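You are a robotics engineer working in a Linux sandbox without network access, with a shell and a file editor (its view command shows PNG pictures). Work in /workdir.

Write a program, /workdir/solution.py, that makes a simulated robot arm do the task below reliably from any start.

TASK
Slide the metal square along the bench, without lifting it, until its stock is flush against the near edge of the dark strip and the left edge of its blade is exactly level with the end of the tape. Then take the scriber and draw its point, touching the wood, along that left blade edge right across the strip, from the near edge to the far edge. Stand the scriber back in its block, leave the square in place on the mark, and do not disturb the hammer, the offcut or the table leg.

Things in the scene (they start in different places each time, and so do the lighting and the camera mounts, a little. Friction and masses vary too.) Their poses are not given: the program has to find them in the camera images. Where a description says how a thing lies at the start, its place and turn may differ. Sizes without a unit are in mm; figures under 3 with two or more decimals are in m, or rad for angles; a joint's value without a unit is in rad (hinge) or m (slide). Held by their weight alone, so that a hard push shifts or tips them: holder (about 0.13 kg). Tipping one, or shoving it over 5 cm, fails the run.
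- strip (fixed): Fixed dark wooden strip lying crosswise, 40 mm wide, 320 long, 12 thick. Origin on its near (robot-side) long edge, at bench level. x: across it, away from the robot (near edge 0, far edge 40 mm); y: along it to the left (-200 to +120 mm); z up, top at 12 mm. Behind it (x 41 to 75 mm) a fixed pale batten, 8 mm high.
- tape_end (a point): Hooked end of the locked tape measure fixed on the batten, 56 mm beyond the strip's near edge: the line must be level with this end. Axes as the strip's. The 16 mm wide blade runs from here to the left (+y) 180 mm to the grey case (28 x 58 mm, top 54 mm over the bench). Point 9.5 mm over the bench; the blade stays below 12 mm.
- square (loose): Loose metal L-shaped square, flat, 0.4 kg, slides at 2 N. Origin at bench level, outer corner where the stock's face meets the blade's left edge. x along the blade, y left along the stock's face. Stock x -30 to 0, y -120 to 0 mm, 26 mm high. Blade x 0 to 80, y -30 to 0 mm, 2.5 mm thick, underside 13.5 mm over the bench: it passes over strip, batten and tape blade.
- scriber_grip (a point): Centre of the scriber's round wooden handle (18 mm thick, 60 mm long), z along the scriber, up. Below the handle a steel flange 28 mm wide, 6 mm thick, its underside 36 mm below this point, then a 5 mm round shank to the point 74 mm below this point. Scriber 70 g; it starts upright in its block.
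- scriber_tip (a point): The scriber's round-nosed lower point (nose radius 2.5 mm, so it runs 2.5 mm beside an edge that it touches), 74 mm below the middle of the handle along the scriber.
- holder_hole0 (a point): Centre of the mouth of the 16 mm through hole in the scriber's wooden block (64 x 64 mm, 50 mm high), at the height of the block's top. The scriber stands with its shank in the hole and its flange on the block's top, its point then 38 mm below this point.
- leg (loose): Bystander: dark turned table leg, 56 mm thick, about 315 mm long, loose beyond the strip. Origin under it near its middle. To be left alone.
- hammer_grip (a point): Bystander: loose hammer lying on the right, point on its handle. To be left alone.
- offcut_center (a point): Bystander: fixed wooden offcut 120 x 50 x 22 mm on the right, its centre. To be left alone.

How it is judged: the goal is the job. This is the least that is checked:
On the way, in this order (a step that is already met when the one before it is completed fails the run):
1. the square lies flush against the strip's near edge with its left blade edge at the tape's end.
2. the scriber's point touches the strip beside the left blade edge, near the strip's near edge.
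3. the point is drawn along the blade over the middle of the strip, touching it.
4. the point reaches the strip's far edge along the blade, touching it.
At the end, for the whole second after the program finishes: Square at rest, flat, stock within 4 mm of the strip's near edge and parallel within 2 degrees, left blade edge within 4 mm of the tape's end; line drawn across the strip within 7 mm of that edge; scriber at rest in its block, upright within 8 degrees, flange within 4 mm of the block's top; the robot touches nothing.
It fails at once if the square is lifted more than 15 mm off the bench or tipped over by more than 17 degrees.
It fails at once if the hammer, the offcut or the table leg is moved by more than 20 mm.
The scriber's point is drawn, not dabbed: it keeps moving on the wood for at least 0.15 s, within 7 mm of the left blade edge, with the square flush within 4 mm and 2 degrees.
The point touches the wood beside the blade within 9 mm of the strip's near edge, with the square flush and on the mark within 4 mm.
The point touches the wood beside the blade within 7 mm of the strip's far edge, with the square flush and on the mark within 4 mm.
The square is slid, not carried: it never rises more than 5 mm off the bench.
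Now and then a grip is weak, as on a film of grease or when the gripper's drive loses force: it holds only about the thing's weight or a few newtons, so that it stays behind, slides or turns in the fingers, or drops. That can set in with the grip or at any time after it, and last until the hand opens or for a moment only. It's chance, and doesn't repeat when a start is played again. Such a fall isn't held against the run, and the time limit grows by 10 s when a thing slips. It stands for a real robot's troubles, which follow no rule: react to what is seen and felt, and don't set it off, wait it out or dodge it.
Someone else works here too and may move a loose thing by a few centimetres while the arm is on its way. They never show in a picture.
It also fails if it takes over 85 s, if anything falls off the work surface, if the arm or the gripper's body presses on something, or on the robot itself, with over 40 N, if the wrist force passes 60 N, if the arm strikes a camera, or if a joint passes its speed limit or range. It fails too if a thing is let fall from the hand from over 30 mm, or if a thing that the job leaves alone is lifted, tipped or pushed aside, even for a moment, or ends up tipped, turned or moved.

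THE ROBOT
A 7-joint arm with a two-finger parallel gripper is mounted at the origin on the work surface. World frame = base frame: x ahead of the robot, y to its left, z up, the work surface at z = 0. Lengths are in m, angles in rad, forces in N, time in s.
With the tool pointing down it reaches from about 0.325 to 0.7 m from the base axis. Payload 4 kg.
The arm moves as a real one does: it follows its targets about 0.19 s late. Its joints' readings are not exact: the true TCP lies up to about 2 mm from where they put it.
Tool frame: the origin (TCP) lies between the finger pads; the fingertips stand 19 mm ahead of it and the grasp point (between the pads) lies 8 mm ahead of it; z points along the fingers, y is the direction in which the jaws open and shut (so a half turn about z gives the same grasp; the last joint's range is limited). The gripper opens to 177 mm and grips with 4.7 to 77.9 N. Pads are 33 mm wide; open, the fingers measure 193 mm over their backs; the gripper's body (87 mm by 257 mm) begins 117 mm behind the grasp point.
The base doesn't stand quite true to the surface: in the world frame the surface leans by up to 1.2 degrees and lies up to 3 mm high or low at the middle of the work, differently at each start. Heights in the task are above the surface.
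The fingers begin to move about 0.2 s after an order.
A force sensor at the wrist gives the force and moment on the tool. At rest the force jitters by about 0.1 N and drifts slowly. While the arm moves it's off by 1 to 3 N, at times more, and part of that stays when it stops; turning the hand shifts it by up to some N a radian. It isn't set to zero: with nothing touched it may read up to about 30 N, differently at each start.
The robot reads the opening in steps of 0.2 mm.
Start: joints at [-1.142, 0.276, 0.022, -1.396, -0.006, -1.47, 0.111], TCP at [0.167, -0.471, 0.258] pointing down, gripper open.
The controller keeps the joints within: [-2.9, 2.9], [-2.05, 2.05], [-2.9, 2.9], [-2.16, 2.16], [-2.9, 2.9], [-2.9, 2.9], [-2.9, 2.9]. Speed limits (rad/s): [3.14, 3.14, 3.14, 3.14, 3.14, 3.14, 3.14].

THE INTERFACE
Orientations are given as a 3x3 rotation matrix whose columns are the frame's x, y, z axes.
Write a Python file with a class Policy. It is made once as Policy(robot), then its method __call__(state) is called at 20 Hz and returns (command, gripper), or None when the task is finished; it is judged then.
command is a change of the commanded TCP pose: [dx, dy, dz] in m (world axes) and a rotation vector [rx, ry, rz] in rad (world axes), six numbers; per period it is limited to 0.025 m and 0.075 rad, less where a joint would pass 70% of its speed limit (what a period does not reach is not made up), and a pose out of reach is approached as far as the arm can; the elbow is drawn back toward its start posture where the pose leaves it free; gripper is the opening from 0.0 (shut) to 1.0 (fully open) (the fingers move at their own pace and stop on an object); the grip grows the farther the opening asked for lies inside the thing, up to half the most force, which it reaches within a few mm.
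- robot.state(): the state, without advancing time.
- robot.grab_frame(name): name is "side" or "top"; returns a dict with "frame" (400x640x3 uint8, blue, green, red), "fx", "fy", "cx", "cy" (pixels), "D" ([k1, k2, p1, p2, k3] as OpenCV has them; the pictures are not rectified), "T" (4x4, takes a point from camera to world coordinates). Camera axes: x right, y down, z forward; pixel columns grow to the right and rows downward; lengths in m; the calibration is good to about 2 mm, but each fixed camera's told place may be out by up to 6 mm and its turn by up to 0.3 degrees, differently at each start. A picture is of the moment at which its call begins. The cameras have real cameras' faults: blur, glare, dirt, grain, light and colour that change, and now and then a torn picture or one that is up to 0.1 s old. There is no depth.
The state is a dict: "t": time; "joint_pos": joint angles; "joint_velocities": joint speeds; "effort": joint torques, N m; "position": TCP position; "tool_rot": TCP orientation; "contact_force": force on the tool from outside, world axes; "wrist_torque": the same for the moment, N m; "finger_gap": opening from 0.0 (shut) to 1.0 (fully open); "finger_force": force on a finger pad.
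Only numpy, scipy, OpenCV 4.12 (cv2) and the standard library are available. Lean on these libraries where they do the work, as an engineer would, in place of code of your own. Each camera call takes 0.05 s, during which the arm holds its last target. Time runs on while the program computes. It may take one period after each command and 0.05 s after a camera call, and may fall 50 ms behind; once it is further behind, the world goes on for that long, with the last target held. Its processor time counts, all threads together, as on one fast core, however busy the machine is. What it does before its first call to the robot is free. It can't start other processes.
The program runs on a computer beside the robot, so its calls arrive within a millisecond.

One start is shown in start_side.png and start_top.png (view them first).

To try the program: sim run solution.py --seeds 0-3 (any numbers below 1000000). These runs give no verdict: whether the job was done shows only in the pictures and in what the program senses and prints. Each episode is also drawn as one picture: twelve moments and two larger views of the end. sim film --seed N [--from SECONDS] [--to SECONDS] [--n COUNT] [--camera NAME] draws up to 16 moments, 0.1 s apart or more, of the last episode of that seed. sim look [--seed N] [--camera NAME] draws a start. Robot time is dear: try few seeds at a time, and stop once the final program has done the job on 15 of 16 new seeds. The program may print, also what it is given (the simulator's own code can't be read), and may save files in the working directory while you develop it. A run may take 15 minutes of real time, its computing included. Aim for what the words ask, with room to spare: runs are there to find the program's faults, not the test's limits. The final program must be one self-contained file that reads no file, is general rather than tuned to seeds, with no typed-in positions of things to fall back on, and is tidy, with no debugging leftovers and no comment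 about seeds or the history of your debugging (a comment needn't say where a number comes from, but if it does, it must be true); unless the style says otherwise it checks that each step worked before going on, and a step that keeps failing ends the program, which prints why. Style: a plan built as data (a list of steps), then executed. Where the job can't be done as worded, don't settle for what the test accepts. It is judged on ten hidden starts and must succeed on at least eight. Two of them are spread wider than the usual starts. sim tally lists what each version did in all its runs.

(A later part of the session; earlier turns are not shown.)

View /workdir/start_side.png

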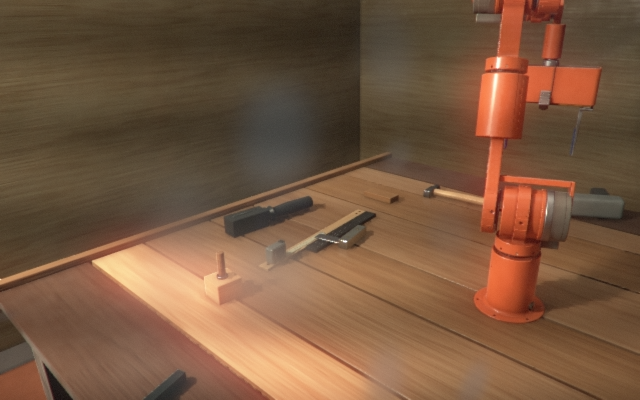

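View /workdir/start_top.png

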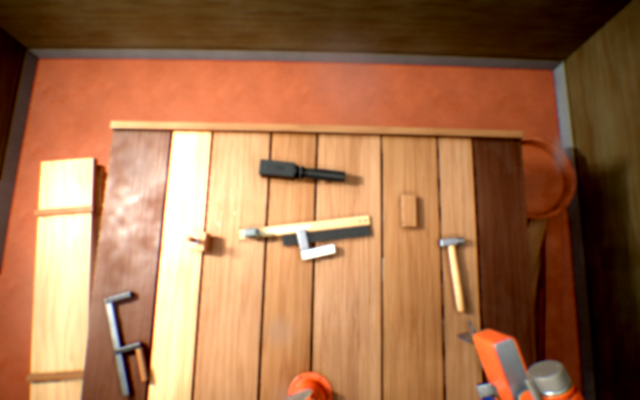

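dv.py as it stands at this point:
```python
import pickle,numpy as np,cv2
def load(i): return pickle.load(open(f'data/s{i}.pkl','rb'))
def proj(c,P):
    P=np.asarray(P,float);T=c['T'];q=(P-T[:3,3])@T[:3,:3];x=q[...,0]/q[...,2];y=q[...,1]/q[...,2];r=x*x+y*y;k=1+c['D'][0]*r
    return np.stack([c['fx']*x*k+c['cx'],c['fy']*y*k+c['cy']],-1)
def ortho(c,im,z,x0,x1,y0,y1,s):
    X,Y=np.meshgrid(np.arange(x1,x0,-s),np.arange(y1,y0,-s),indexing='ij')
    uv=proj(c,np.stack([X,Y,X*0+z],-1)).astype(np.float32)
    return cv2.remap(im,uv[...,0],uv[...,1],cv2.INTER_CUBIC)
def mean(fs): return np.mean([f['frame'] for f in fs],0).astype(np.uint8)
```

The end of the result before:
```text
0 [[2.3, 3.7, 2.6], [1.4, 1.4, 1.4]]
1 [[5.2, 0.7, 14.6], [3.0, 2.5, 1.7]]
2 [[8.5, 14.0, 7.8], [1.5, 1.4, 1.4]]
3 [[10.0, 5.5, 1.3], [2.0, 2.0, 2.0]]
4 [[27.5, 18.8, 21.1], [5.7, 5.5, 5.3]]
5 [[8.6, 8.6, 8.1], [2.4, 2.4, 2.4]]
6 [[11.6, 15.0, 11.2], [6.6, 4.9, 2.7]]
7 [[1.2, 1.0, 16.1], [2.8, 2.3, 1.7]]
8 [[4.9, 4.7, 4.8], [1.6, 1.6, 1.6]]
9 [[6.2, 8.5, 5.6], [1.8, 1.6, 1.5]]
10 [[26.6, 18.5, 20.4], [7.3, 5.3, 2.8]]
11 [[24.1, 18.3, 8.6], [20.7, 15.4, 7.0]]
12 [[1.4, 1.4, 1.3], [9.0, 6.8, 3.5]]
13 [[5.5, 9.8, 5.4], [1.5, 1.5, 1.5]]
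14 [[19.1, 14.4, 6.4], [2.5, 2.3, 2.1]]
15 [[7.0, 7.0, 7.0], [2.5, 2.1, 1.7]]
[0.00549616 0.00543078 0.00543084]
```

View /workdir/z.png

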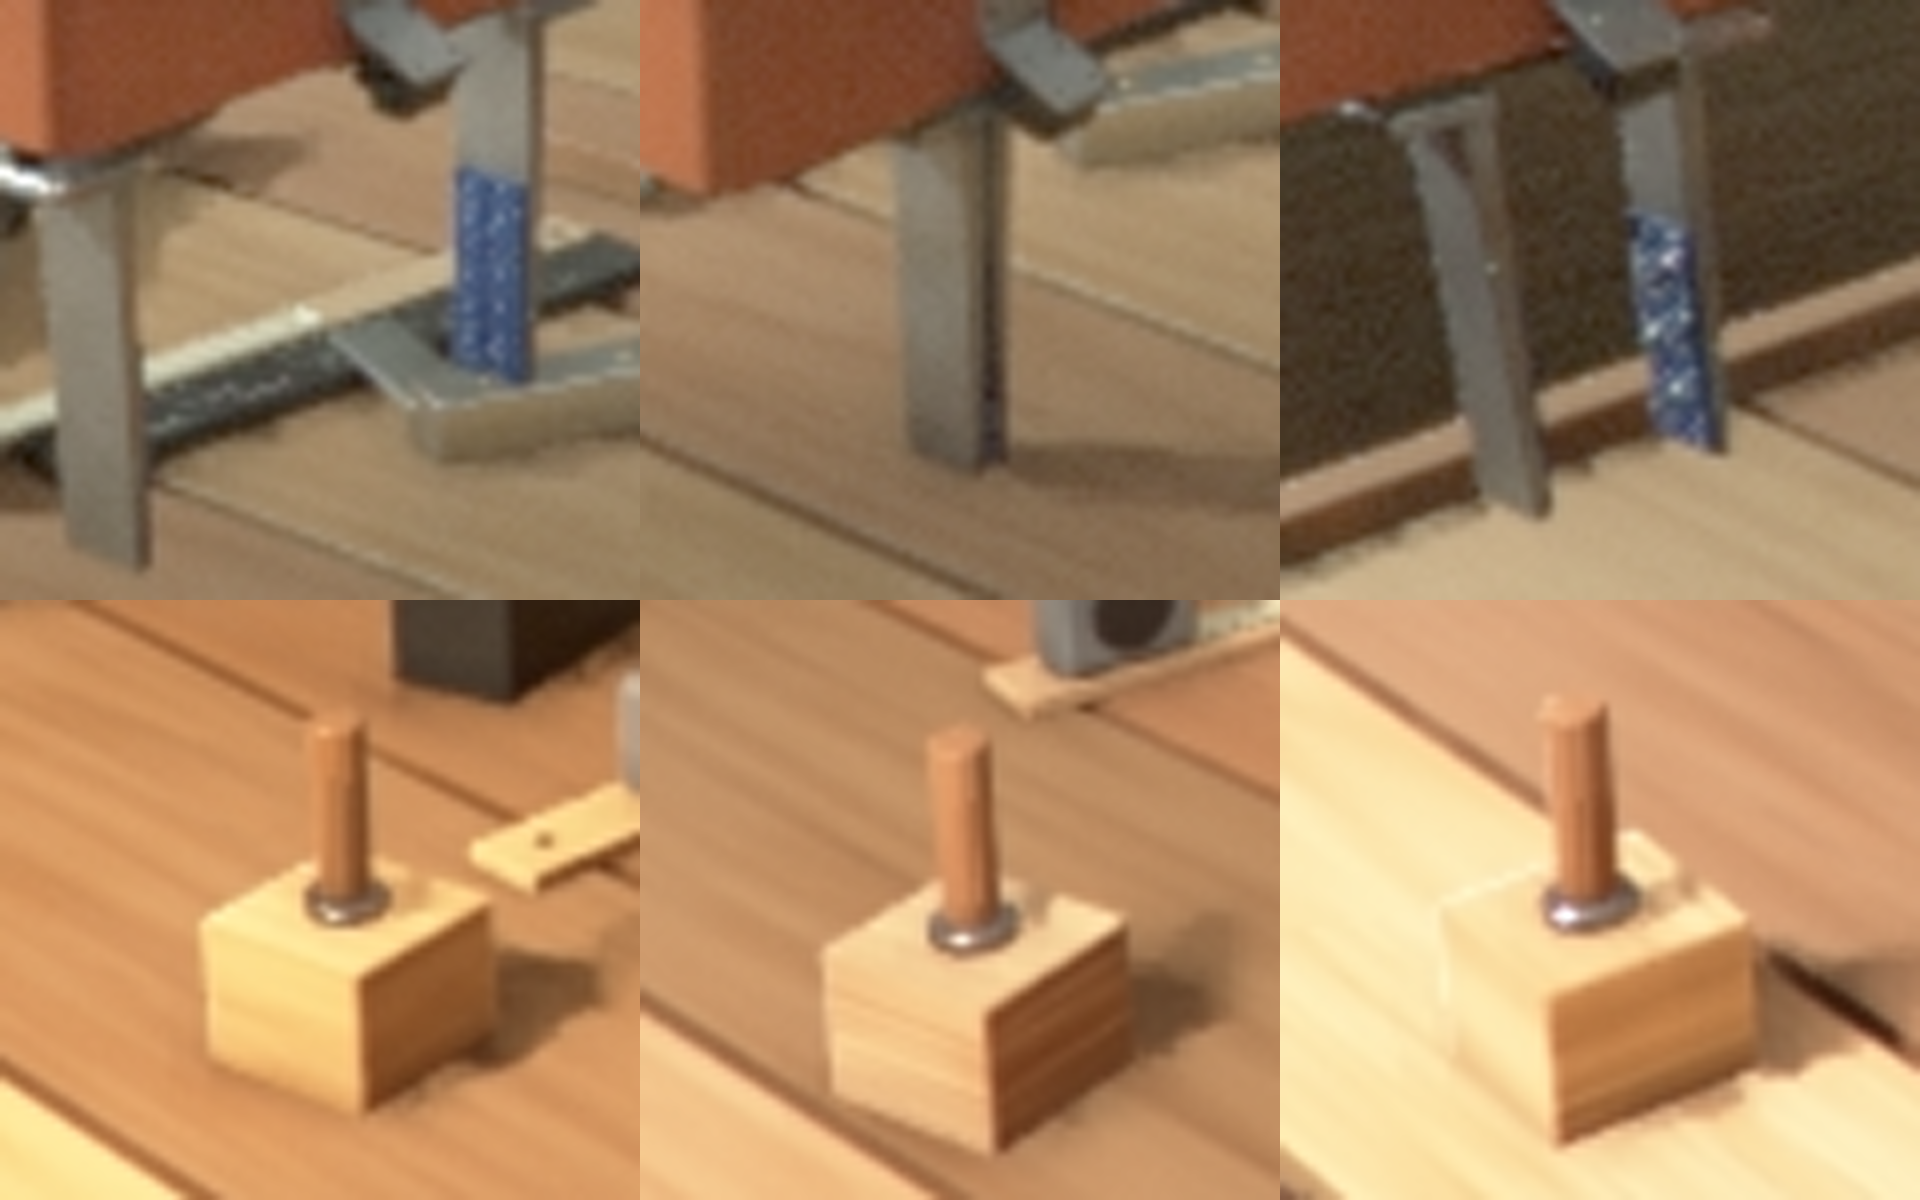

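```bash
cd /workdir; mkdir -p src; cat > src/a_vision.py <<'E'
"""Set a try square on the tape's mark, scribe a line along its blade, put the scriber back.

The cameras give rough poses by fitting the known shapes to picture edges. Touching the bench,
the tape case and the strip then ties pictures and arm together to about a millimetre.
The job itself is the list PLAN at the end of the file. Units are m, rad, N and s.
"""
from collections import deque, namedtuple
from itertools import product

import cv2
import numpy as np
from scipy.optimize import least_squares
from scipy.spatial.transform import Rotation

cv2.setNumThreads(1)

# ---------------------------------------------------------------- sizes

STRIP_WIDTH, STRIP_TOP, STRIP_RIGHT, STRIP_LEFT = 0.040, 0.012, -0.200, 0.120
TAPE_X, TAPE_LENGTH = 0.056, 0.180
CASE_WIDTH, CASE_LENGTH, CASE_TOP = 0.028, 0.058, 0.054
STOCK_WIDTH, STOCK_LENGTH, STOCK_TOP = 0.030, 0.120, 0.026
BLADE_LENGTH, BLADE_WIDTH, BLADE_UNDER, BLADE_TOP = 0.080, 0.030, 0.0135, 0.016
BLOCK_HALF, BLOCK_TOP, HOLE_RADIUS = 0.032, 0.050, 0.008
NOSE_RADIUS, FLANGE_RADIUS, HANDLE_RADIUS = 0.0025, 0.014, 0.009
SHANK_END, FLANGE_END, HANDLE_END = 0.038, 0.044, 0.104      # measured from the scriber's point
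STANDING_TIP = BLOCK_TOP - SHANK_END
MAX_GAP, FINGER_REACH, PAD_HALF, FINGER_THICK = 0.177, 0.019, 0.0165, 0.008


def turn(yaw):
    c, s = np.cos(yaw), np.sin(yaw)
    return np.array([[c, -s, 0], [s, c, 0], [0, 0, 1.0]])


def unit(v):
    return v / np.linalg.norm(v, axis=-1, keepdims=True)


class Solid:
    """A convex prism: a counter-clockwise outline between two heights."""

    def __init__(self, outline, z0, z1, smooth=False):
        self.low, self.high = (np.c_[outline, np.full(len(outline), z)] for z in (z0, z1))
        self.smooth = smooth
        side = unit(np.cross(np.roll(self.low, -1, 0) - self.low, [0, 0, 1]))
        self.normals = np.vstack([side, [0, 0, -1], [0, 0, 1]])
        self.offsets = np.r_[(side * self.low).sum(1), -z0, z1]

    def edges(self, eye):
        """The edges that face an eye."""
        front = self.normals @ eye > self.offsets
        n = len(self.low)
        for i in range(n):
            if front[i] or front[n]:
                yield self.low[i], self.low[(i + 1) % n]
            if front[i] or front[n + 1]:
                yield self.high[i], self.high[(i + 1) % n]
            if front[i] != front[i - 1 if i else n - 1] or (front[i] and not self.smooth):
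                yield self.low[i], self.high[i]

    def hides(self, points, eye):
        """Which points the solid hides from an eye."""
        outside = points @ self.normals.T - self.offsets + 2e-4
        rate = (eye - points) @ self.normals.T + 1e-12
        cross = -outside / rate
        enter = np.where(rate < 0, cross, 0).max(1)
        return np.maximum(enter, 0) < np.where(rate > 0, cross, 1).min(1)


def box(x0, x1, y0, y1, z0, z1):
    return Solid(np.array([[x0, y0], [x1, y0], [x1, y1], [x0, y1]]), z0, z1)


def rod(radius, z0, z1):
    a = np.linspace(0, 2 * np.pi, 12, endpoint=False)
    return Solid(1.02 * radius * np.c_[np.cos(a), np.sin(a)], z0, z1, smooth=True)


STRIP = [box(0, STRIP_WIDTH, STRIP_RIGHT, STRIP_LEFT, 0, STRIP_TOP),
         box(0.041, 0.075, STRIP_RIGHT, 0.280, 0, 0.008)]
CASE = [box(-CASE_WIDTH / 2, CASE_WIDTH / 2, 0, CASE_LENGTH, 0.008, CASE_TOP)]
SQUARE = [box(-STOCK_WIDTH, 0, -STOCK_LENGTH, 0, 0, STOCK_TOP),
          box(0, BLADE_LENGTH, -BLADE_WIDTH, 0, BLADE_TOP - 0.001, BLADE_TOP)]
BLOCK = [box(-BLOCK_HALF, BLOCK_HALF, -BLOCK_HALF, BLOCK_HALF, 0, BLOCK_TOP)]
HOLE = [rod(HOLE_RADIUS, BLOCK_TOP, BLOCK_TOP + 1e-4)]


def scriber(tip_height):
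    return [rod(radius, tip_height + z0, tip_height + z1) for radius, z0, z1 in
            ((HANDLE_RADIUS, FLANGE_END, HANDLE_END), (FLANGE_RADIUS, SHANK_END, FLANGE_END))]


STANDING_SCRIBER = scriber(STANDING_TIP)


def hand_solids(gap):
    """Fingers and gripper body in the tool frame, a little oversize, for what they hide."""
    inner, outer, half = gap / 2 - 0.001, gap / 2 + FINGER_THICK + 0.003, PAD_HALF + 0.003
    tip = FINGER_REACH + 0.002
    return [box(-half, half, inner, outer, -0.11, tip), box(-half, half, -outer, -inner, -0.11, tip),
            box(-0.05, 0.05, -0.135, 0.135, -0.4, -0.1)]


# ---------------------------------------------------------------- geometry of bench and cameras

Frame = namedtuple("Frame", "origin rot")


def to_world(frame, points):
    return np.asarray(points) @ frame.rot.T + frame.origin


def to_local(frame, points):
    return (np.asarray(points) - frame.origin) @ frame.rot


class Bench:
    """The work surface: its height at the middle of the work and its two slopes."""

    MIDDLE = np.array([0.5, 0.0])

    def __init__(self, height, slope_x, slope_y):
        self.height, self.slope = height, np.array([slope_x, slope_y])
        self.normal = unit(np.r_[-self.slope, 1])
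        x = unit(np.array([1, 0, slope_x]))
        self.rot = np.column_stack([x, np.cross(self.normal, x), self.normal])

    def place(self, poses, points):
        """World positions (poses x points x 3) of a thing's points for poses (x, y, yaw)."""
        poses, points = np.atleast_2d(poses), np.atleast_2d(points)
        c, s = np.cos(poses[:, 2:3]), np.sin(poses[:, 2:3])
        px, py, pz = points.T
        x, y = poses[:, :1] + c * px - s * py, poses[:, 1:2] + s * px + c * py
        sx, sy = self.slope
        z = self.height + sx * (x - self.MIDDLE[0]) + sy * (y - self.MIDDLE[1]) + pz
        return np.stack([x - sx * pz, y - sy * pz, z], -1)

    def frame(self, pose):
        return Frame(self.place(pose, np.zeros(3))[0, 0], self.rot @ turn(pose[2]))


class Camera:
    """A camera as told, corrected by a small shift and turn."""

    def __init__(self, told, error):
        self.told = told
        self.eye = told["T"][:3, 3] + error[:3]
        self.rot = cv2.Rodrigues(error[3:])[0] @ told["T"][:3, :3]

    def project(self, points):
        q = ((points - self.eye).reshape(-1, 3) @ self.rot).astype(np.float32)
        x, y = q[:, 0] / q[:, 2], q[:, 1] / q[:, 2]
        k1, k2, p1, p2, k3 = map(float, self.told["D"])
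        r = x * x + y * y
        k = 1 + r * (k1 + r * (k2 + r * k3))
        u = self.told["fx"] * (x * k + 2 * p1 * x * y + p2 * (r + 2 * x * x)) + self.told["cx"]
        v = self.told["fy"] * (y * k + 2 * p2 * x * y + p1 * (r + 2 * y * y)) + self.told["cy"]
        return np.stack([u, v], -1).reshape(points.shape[:-1] + (2,))


def sample(image, pixels):
    return cv2.remap(image, np.asarray(pixels, np.float32), None, cv2.INTER_LINEAR,
                     borderMode=cv2.BORDER_REPLICATE)


class Picture:
    """Several frames of one camera merged, with the maps that the fits work on."""

    def __init__(self, frames):
        stack = [f["frame"].astype(np.float32) for f in frames]
        level = np.mean([f[::8, ::8].mean() for f in stack])
        a, b, c = (f * (level / f[::8, ::8].mean()) for f in stack)
        self.image = np.maximum(np.minimum(a, b), np.minimum(np.maximum(a, b), c))   # median
        log = np.log(self.image + 8)
        self.brightness = log.mean(2)
        self.greyness = log[..., 0] - log[..., 2]
        contrast = self.image / (cv2.blur(self.image.mean(2), (41, 41))[..., None] + 15)
        self.gradients = {}
        for fine, zoom, blur in ((False, 1, 1.1), (True, 2, 0.9)):
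            image = cv2.resize(contrast, None, fx=zoom, fy=zoom, interpolation=cv2.INTER_CUBIC)
            image = cv2.GaussianBlur(image, (0, 0), blur)
            self.gradients[fine] = zoom, [cv2.Sobel(image, -1, dx, 1 - dx, scale=zoom / 8) for dx in (1, 0)]


# ---------------------------------------------------------------- fitting shapes to pictures

class Outline:
    """The visible edges of a shape near a pose, cut into short pieces and scored on a picture."""

    PIECE_PIXELS, PIECE_POINTS, HALF_SCORE = 6, 3, 0.06

    def __init__(self, camera, picture, solids, frame, blockers=()):
        self.camera, self.picture = camera, picture
        eye = to_local(frame, camera.eye)
        ends = np.array([edge for solid in solids for edge in solid.edges(eye)])
        along = np.diff(camera.project(to_world(frame, ends)), axis=1)[:, 0]
        length = np.linalg.norm(along, axis=1) + 1e-6
        count = np.ceil(length / self.PIECE_PIXELS).astype(int)
        share = np.concatenate([(np.arange(n * self.PIECE_POINTS) + 0.5) / (n * self.PIECE_POINTS) for n in count])
        edge = np.repeat(np.arange(len(ends)), count * self.PIECE_POINTS)
        points = ends[edge, 0] + share[:, None] * (ends[edge, 1] - ends[edge, 0])
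        hidden = np.zeros(len(points), bool)
        for others, at in [(solids, frame), *blockers]:
            local = to_local(at, to_world(frame, points))
            for solid in others:
                hidden |= solid.hides(local, to_local(at, camera.eye))
        keep = ~hidden.reshape(-1, self.PIECE_POINTS).any(1)
        edge = edge[::self.PIECE_POINTS][keep]
        self.points = points.reshape(-1, self.PIECE_POINTS, 3)[keep].reshape(-1, 3)
        self.across = (along[edge, ::-1] * [1, -1] / length[edge, None]).astype(np.float32)
        self.weight = (length / count)[edge]

    def score(self, world_points, fine=True):
        """Edge support from 0 to 1 for each placing of the outline's points."""
        if not len(self.weight):
            return np.zeros(len(world_points))
        zoom, gradients = self.picture.gradients[fine]
        pixels = (self.camera.project(world_points) + 0.5) * zoom - 0.5
        shape = (len(world_points), -1, self.PIECE_POINTS, 3)
        gx, gy = (sum(np.moveaxis(sample(g, pixels).reshape(shape), 2, 0)) / self.PIECE_POINTS for g in gradients)
        nx, ny = self.across.T[..., None]
        across, along = (np.sqrt(np.einsum("ijk,ijk->ij", g, g)) for g in (gx * nx + gy * ny, gy * nx - gx * ny))
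        strength = np.maximum(across - 0.5 * along, 0)
        return (strength / (strength + self.HALF_SCORE)) @ self.weight / self.weight.sum()


def grid(centre, spans, steps):
    axes = [c + np.arange(-round(span / step), round(span / step) + 1) * step
            for c, span, step in zip(centre, spans, steps)]
    return np.stack(np.meshgrid(*axes, indexing="ij"), -1).reshape(-1, len(axes))


def climb(score, start, steps, levels=5):
    """Pattern search for the maximum of a batched score; returns the place and its score."""
    best, steps = np.array(start, float), np.array(steps, float)
    moves = np.array(list(product(*[(0, -1, 1) if step else (0,) for step in steps])))
    for _ in range(levels):
        for _ in range(8):
            values = score(best + moves * steps)
            best += moves[values.argmax()] * steps
            if values.argmax() == 0:
                break
        steps /= 2
    return best, float(values.max())


def peaks(poses, values, count, apart):
    """The best few poses that lie some distance from each other."""
    values = values.copy()
    for _ in range(count):
        best = poses[values.argmax()]
        yield best
        values[np.linalg.norm(poses[:, :2] - best[:2], axis=1) < apart] = -np.inf


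def patch(x0, x1, y0, y1, z, step=0.012):
    """Points spread over a level rectangle."""
    xs, ys = (a + (np.arange(n) + 0.5) * (b - a) / n for a, b, n in
              ((x0, x1, max(1, round((x1 - x0) / step))), (y0, y1, max(1, round((y1 - y0) / step)))))
    return np.array([(x, y, z) for x in xs for y in ys])


Fit = namedtuple("Fit", "pose score")


class View:
    """One camera's picture together with the present calibration."""

    def __init__(self, camera, picture, bench, blockers=()):
        self.camera, self.picture, self.bench, self.blockers = camera, picture, bench, list(blockers)

    def scorer(self, solids, pose, blockers=(), fine=True):
        outline = Outline(self.camera, self.picture, solids, self.bench.frame(pose), self.blockers + list(blockers))
        return lambda poses: outline.score(self.bench.place(poses, outline.points), fine)

    def refine(self, solids, pose, steps, blockers=()):
        pose, _ = climb(self.scorer(solids, pose, blockers, fine=False), pose, steps, 2)
        return Fit(*climb(self.scorer(solids, pose, blockers), pose, np.array(steps) / 3, 4))

    def mean(self, channel, poses, points):
        return sample(channel, self.camera.project(self.bench.place(poses, points))).mean(1)

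    def search(self, response, centre, spans, step, yaws, reach):
        """Poses over a region and the responses to them.

        The response is called with a function that gives, for the whole region at once, the
        mean of a picture channel over a rectangle (x0, x1, y0, y1, z) of the sought thing.
        """
        margin = round(reach / step)
        nx, ny = (2 * round(span / step) + 1 for span in spans)
        poses, values = [], []
        for yaw in yaws:
            cells = grid((0, 0, 0), (spans[0] + margin * step, spans[1] + margin * step, 0), (step, step, 1))
            cells = cells @ turn(yaw).T + [*centre, yaw]
            shape, maps = (nx + 2 * margin, ny + 2 * margin), {}

            def mean(channel, x0, x1, y0, y1, z):
                if (channel, z) not in maps:
                    pixels = self.camera.project(self.bench.place(cells, [0, 0, z])).reshape(*shape, 2)
                    maps[channel, z] = cv2.integral(sample(getattr(self.picture, channel), pixels))
                i0, i1, j0, j1 = (margin + round(v / step + 0.5) for v in (x0, x1, y0, y1))
                s = maps[channel, z]
                return (s[i1:i1 + nx, j1:j1 + ny] - s[i0:i0 + nx, j1:j1 + ny]
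                        - s[i1:i1 + nx, j0:j0 + ny] + s[i0:i0 + nx, j0:j0 + ny]) / ((i1 - i0) * (j1 - j0))

            values.append(response(mean).ravel())
            poses.append(cells.reshape(*shape, 3)[margin:-margin, margin:-margin].reshape(-1, 3))
        return np.vstack(poses), np.concatenate(values)


def strip_response(mean):
    """A long dark band with light wood on all sides and the pale batten behind it."""
    def light(*area):
        return mean("brightness", *area, STRIP_TOP)
    total = 0
    for y in np.arange(STRIP_RIGHT, STRIP_LEFT - 0.01, 0.08):
        band, batten = light(0.004, 0.036, y, y + 0.08), light(0.045, 0.071, y, y + 0.08)
        total += np.minimum(batten, light(-0.04, -0.012, y, y + 0.08)) - band
        total += np.clip(batten - light(0.08, 0.11, y, y + 0.08), -0.3, 0.3)
    for inner, outer in ((STRIP_RIGHT, STRIP_RIGHT - 0.03), (STRIP_LEFT - 0.03, STRIP_LEFT)):
        total += 0.5 * (light(0.004, 0.036, outer, outer + 0.03) - light(0.004, 0.036, inner, inner + 0.03))
    return total


def square_response(mean):
    """A bar greyer than the wood around it, and a blade lighter or greyer than what it lies on."""
    def grey(*area):
        return mean("greyness", *area, STOCK_TOP)
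    total = 0
    for y in np.arange(-STOCK_LENGTH, -0.01, 0.04):
        total += grey(-0.028, -0.002, y, y + 0.04) - grey(-0.06, -0.036, y, y + 0.04)
    total += 0.5 * (grey(-0.028, -0.002, -0.024, 0) - grey(-0.028, -0.002, 0.004, 0.028))
    total += 0.5 * (grey(-0.028, -0.002, -0.12, -0.096) - grey(-0.028, -0.002, -0.148, -0.124))
    total += 0.5 * (grey(0.002, 0.03, -0.028, -0.002) - grey(0.002, 0.03, 0.004, 0.028))
    darkest = np.minimum(mean("brightness", -0.028, -0.002, -0.12, -0.06, STOCK_TOP),
                         mean("brightness", -0.028, -0.002, -0.06, 0, STOCK_TOP))
    return total + 3 * np.minimum(darkest - mean("brightness", -0.06, -0.036, -0.12, 0, STOCK_TOP) + 0.3, 0)


def best_fit(fits):
    return max(fits, key=lambda fit: fit.score)


def find_strip(top, side):
    """The strip's fit in each view."""
    poses, values = top.search(strip_response, (0.54, 0.0), (0.24, 0.24), 0.006, np.arange(-0.6, 0.61, 0.06), 0.25)
    pairs = []
    for pose in peaks(poses, values, 3, 0.09):
        above = top.refine(STRIP, pose, (0.004, 0.006, 0.02))
        near = grid(above.pose, (0.024, 0.032, 0), (0.004, 0.008, 1))
        start = near[side.scorer(STRIP, above.pose, fine=False)(near).argmax()]
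        pairs.append((above, side.refine(STRIP, start, (0.003, 0.006, 0.01))))
    return max(pairs, key=lambda pair: pair[0].score + pair[1].score)


def case_poses(strip_pose, marks):
    """Poses of the tape case for places of the tape's end along the strip."""
    marks = np.atleast_1d(marks)
    return strip_pose + np.c_[np.full(len(marks), TAPE_X), marks + TAPE_LENGTH, 0 * marks] @ turn(strip_pose[2]).T


def case_scores(view, strip_pose, marks):
    """How well a grey box on the batten fits a view, for each place of the tape's end."""
    poses = case_poses(strip_pose, marks)
    lid = patch(-0.01, 0.01, 0.004, CASE_LENGTH - 0.004, CASE_TOP, 0.007)
    beside = np.vstack([lid + [0, shift, 0] for shift in (-CASE_LENGTH, CASE_LENGTH)])
    grey = view.mean(view.picture.greyness, poses, lid) - view.mean(view.picture.greyness, poses, beside)
    return view.scorer(CASE, poses[len(poses) // 2])(poses) + 0.5 * grey


def find_square(view, centre, spans, yaws, blockers):
    poses, values = view.search(square_response, centre, spans, 0.004, yaws, 0.155)
    return best_fit(view.refine(SQUARE, pose, (0.004, 0.004, 0.04), blockers) for pose in peaks(poses, values, 5, 0.015))


def find_block(view, centre, span, extras):
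    """The block's fit, together with what shows on its top: the scriber or the hole."""
    places = grid((*centre, 0), (span, span, 0), (0.004, 0.004, 1))
    starts = []
    for yaw in np.arange(0, np.pi / 2, np.pi / 16):
        poses = places + [0, 0, yaw]
        values = view.scorer(BLOCK + extras, (*centre, yaw), fine=False)(poses)
        starts.append(Fit(poses[values.argmax()], values.max()))
    starts = sorted(starts, key=lambda fit: -fit.score)[:3]
    return best_fit(view.refine(BLOCK + extras, fit.pose, (0.003, 0.003, 0.08)) for fit in starts)


def find_standing_scriber(view, centre, spans):
    """Search for a grey flange under a darker, redder handle, then fit scriber and block."""
    poses = grid((*centre, 0), (*spans, 0), (0.004, 0.004, 1))
    toward = unit(np.r_[view.camera.eye[:2] - centre, 0])
    sideways = np.cross(toward, [0, 0, 1])

    def mean(channel, spots):
        points = np.array([a * toward + b * sideways + [0, 0, z] for a, b, z in spots])
        return view.mean(channel, poses, points)

    flange = [(0.012, 0, 0.053), (0.009, 0.008, 0.053), (0.009, -0.008, 0.053)]
    handle = [(0.008, 0, z) for z in (0.066, 0.08, 0.095)]
    top = [(0.027, 0, BLOCK_TOP), (0.005, 0.024, BLOCK_TOP), (0.005, -0.024, BLOCK_TOP)]
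    grey, light = view.picture.greyness, view.picture.brightness
    values = (mean(grey, flange) - np.maximum(mean(grey, handle), mean(grey, top))
              + np.minimum(mean(light, top) - np.maximum(mean(light, handle), mean(light, flange)), 0.25))
    return best_fit(find_block(view, pose[:2], 0.008, STANDING_SCRIBER) for pose in peaks(poses, values, 4, 0.03))
E
cat > tv.py <<'E'
import sys,time; sys.path.insert(0,'src')
from a_vision import *
from dv import load
np.set_printoptions(precision=1,suppress=True,linewidth=200)
def draw(view,items,P,w=130,h=60,k=3.6):
    u,v=view.camera.project(np.array([P]))[0].astype(int)
    im=cv2.resize(view.picture.image[v-h:v+h,u-w:u+w].clip(0,255).astype(np.uint8),None,fx=k,fy=k,interpolation=cv2.INTER_CUBIC)
    for s,p in items:
        f=view.bench.frame(p);o=Outline(view.camera,view.picture,s,f)
        for q in view.camera.project(to_world(f,o.points)): cv2.circle(im,tuple((((q-[u-w,v-h])+.5)*k-.5).round().astype(int).tolist()),1,(0,255,0),-1)
    return im
if __name__=='__main__':
  ims=[]
  for i in range(16):
    st,fr=load(i);b=Bench(0,0,0);T=[time.process_time()]
    V={n:View(Camera(fr[n][0],np.zeros(6)),Picture(fr[n][:3]),b) for n in fr};T.append(time.process_time())
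    S=dict(zip(('top','side'),find_strip(V['top'],V['side'])));T.append(time.process_time())
    marks=np.arange(-.12,.1,.001);out=[];items={}
    for n in V:
        s=case_scores(V[n],S[n].pose,marks);m=marks[s.argmax()];f=b.frame(S[n].pose)
        q=find_square(V[n],to_world(f,[-.05,-.03,0])[:2],(.08,.16),S[n].pose[2]+np.arange(-.6,.61,.1),[(STRIP,f)]);T.append(time.process_time())
        items[n]=[(STRIP,S[n].pose),(CASE,case_poses(S[n].pose,m)[0]),(SQUARE,q.pose)]
        out.append(f"{n} {S[n].pose*[1e3,1e3,57.3]} {S[n].score:.2f} mark {m*1e3:.0f} {s.max():.2f} sq {to_local(f,b.frame(q.pose).origin)[:2]*1e3} {(q.pose[2]-S[n].pose[2])*57.3:.1f} {q.score:.2f}")
    h=find_standing_scriber(V['side'],np.array([.5,.4]),(.25,.25));T.append(time.process_time());items['side'].append((BLOCK+STANDING_SCRIBER,h.pose))
    print(i,' | '.join(out),h.pose*[1e3,1e3,57.3],'%.2f'%h.score)
    ims.append(draw(V['side'],items['side'],[.5,.2,.02]))
  print(np.diff(T)*1e3)
  for j in range(2): cv2.imwrite(f'z{j}.png',cv2.vconcat([cv2.hconcat(ims[8*j+k:8*j+k+2]) for k in range(0,8,2)]))
E
OMP_NUM_THREADS=1 python3 tv.py
```

```text
0 top [567.8 -63.7 -11.7] 0.64 mark -120 0.57 sq [-32.4  21.3] 11.3 0.83 | side [555.  -43.  -11.2] 0.71 mark 13 0.87 sq [-31.5  13.4] 8.7 0.71 [473.7 363.8  10.3] 0.71
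1 top [579.4 133.1  10.3] 0.69 mark -32 0.77 sq [-36.9 -31.5] 8.2 0.86 | side [574.2 129.9  10.8] 0.71 mark -29 0.64 sq [-38.7 -29.3] 9.5 0.68 [530.4 469.1  78.9] 0.66
2 top [578.4 -53.   -9.9] 0.77 mark 23 0.89 sq [-52. -15.] 4.6 0.86 | side [584.3 -36.  -11. ] 0.76 mark 2 0.91 sq [-51.8 -31.5] 2.5 0.75 [510.8 469.1  87. ] 0.62
3 top [565.5 -72.5   1.8] 0.75 mark -27 0.75 sq [-47.3  -1.9] -3.1 0.86 | side [572.  -69.5   1.8] 0.79 mark -24 0.85 sq [-52.    0.5] -3.7 0.74 [558.5 319.2   8.6] 0.68
4 top [567.3 -72.5  -9.9] 0.76 mark -32 0.82 sq [-46.9  11.1] 14.8 0.88 | side [564.6 -57.2  -9.1] 0.71 mark -38 0.98 sq [-45.8   0.5] 14.3 0.73 [556.9 317.9  24. ] 0.68
5 top [527.6  84.4  -5.5] 0.71 mark -30 0.60 sq [-48.9 -89.2] 6.2 0.86 | side [533.8  89.7  -6.4] 0.73 mark -31 0.74 sq [-53.6 -90.8] 6.7 0.69 [407.1 427.6  16.6] 0.66
6 top [565.9  94.6  -2.8] 0.78 mark 6 0.77 sq [-42.3  12.7] -15.8 0.86 | side [579.9  94.6  -3.5] 0.72 mark -8 0.72 sq [-41.    4.4] -16.9 0.68 [479.9 431.6  13.4] 0.55
7 top [487.5 -14.1  -6.3] 0.75 mark 30 0.92 sq [-30.4  48.2] -6.1 0.85 | side [495.5  -7.1  -7.1] 0.71 mark 17 0.82 sq [-33.9  45.8] -6.6 0.68 [587.9 380.1   3.4] 0.59
8 top [536.7  71.2   6.2] 0.80 mark -18 1.06 sq [-41.7 -80.5] -7.5 0.91 | side [537.9  72.7   6.9] 0.74 mark -31 0.80 sq [ 18.3 118.9] 6.5 0.52 [480.5 429.5  13.4] 0.64
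9 top [ 504.  -119.6    5.5] 0.68 mark 40 0.69 sq [-25.2 -38.1] 1.1 0.64 | side [485.  -87.1   7.4] 0.70 mark 23 0.78 sq [-30.1 -42.2] 0.8 0.69 [555.5 307.6  23.3] 0.69
10 top [ 489.6 -102.9   -8.3] 0.71 mark -56 0.70 sq [-29.  -72.3] 12.2 0.75 | side [495.5 -99.1  -8.1] 0.67 mark -56 0.67 sq [-31.4 -69. ] 12.2 0.63 [469.9 430.1  15.5] 0.50
11 top [510.9 -89.1 -10.9] 0.51 mark -120 0.27 sq [-49.7  71.2] -5.3 0.44 | side [528.7 -85.1 -10.2] 0.77 mark 27 0.78 sq [-47.5  72.9] -6.5 0.71 [429.4 500.2  74.9] 0.58
12 top [603.  -89.2  -7.8] 0.72 mark -40 0.73 sq [-45.8  -0.2] -16.0 0.82 | side [618.  -89.2  -5.9] 0.76 mark -43 0.92 sq [-53.5  -6.8] -18.7 0.67 [410.9 406.6  -6.9] 0.68
13 top [470.8  80.3  -6.1] 0.75 mark 27 0.63 sq [-52.3  66.9] -6.1 0.85 | side [458.7  79.1  -5. ] 0.75 mark 26 0.86 sq [-48.5  66.8] -7.4 0.71 [423.9 480.8  14.3] 0.69
14 top [535.3  50.4   8. ] 0.69 mark -11 0.74 sq [-32.7 -22. ] 9.5 0.85 | side [541.8  43.9   9.7] 0.65 mark 4 0.78 sq [-36.2 -13.6] 8.0 0.70 [539.1 458.1  -4.2] 0.61
15 top [484.4 -45.5 -10.6] 0.72 mark -51 0.77 sq [-41.3 -64.2] 10.5 0.84 | side [479.3 -23.5 -11.4] 0.69 mark -64 0.82 sq [-45.3 -72.4] 10.9 0.71 [416.1 353.1  66.5] 0.72
[ 72.9 202.7 103.8 109.6 222.6]
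```

View /workdir/z0.png

View /workdir/z1.png

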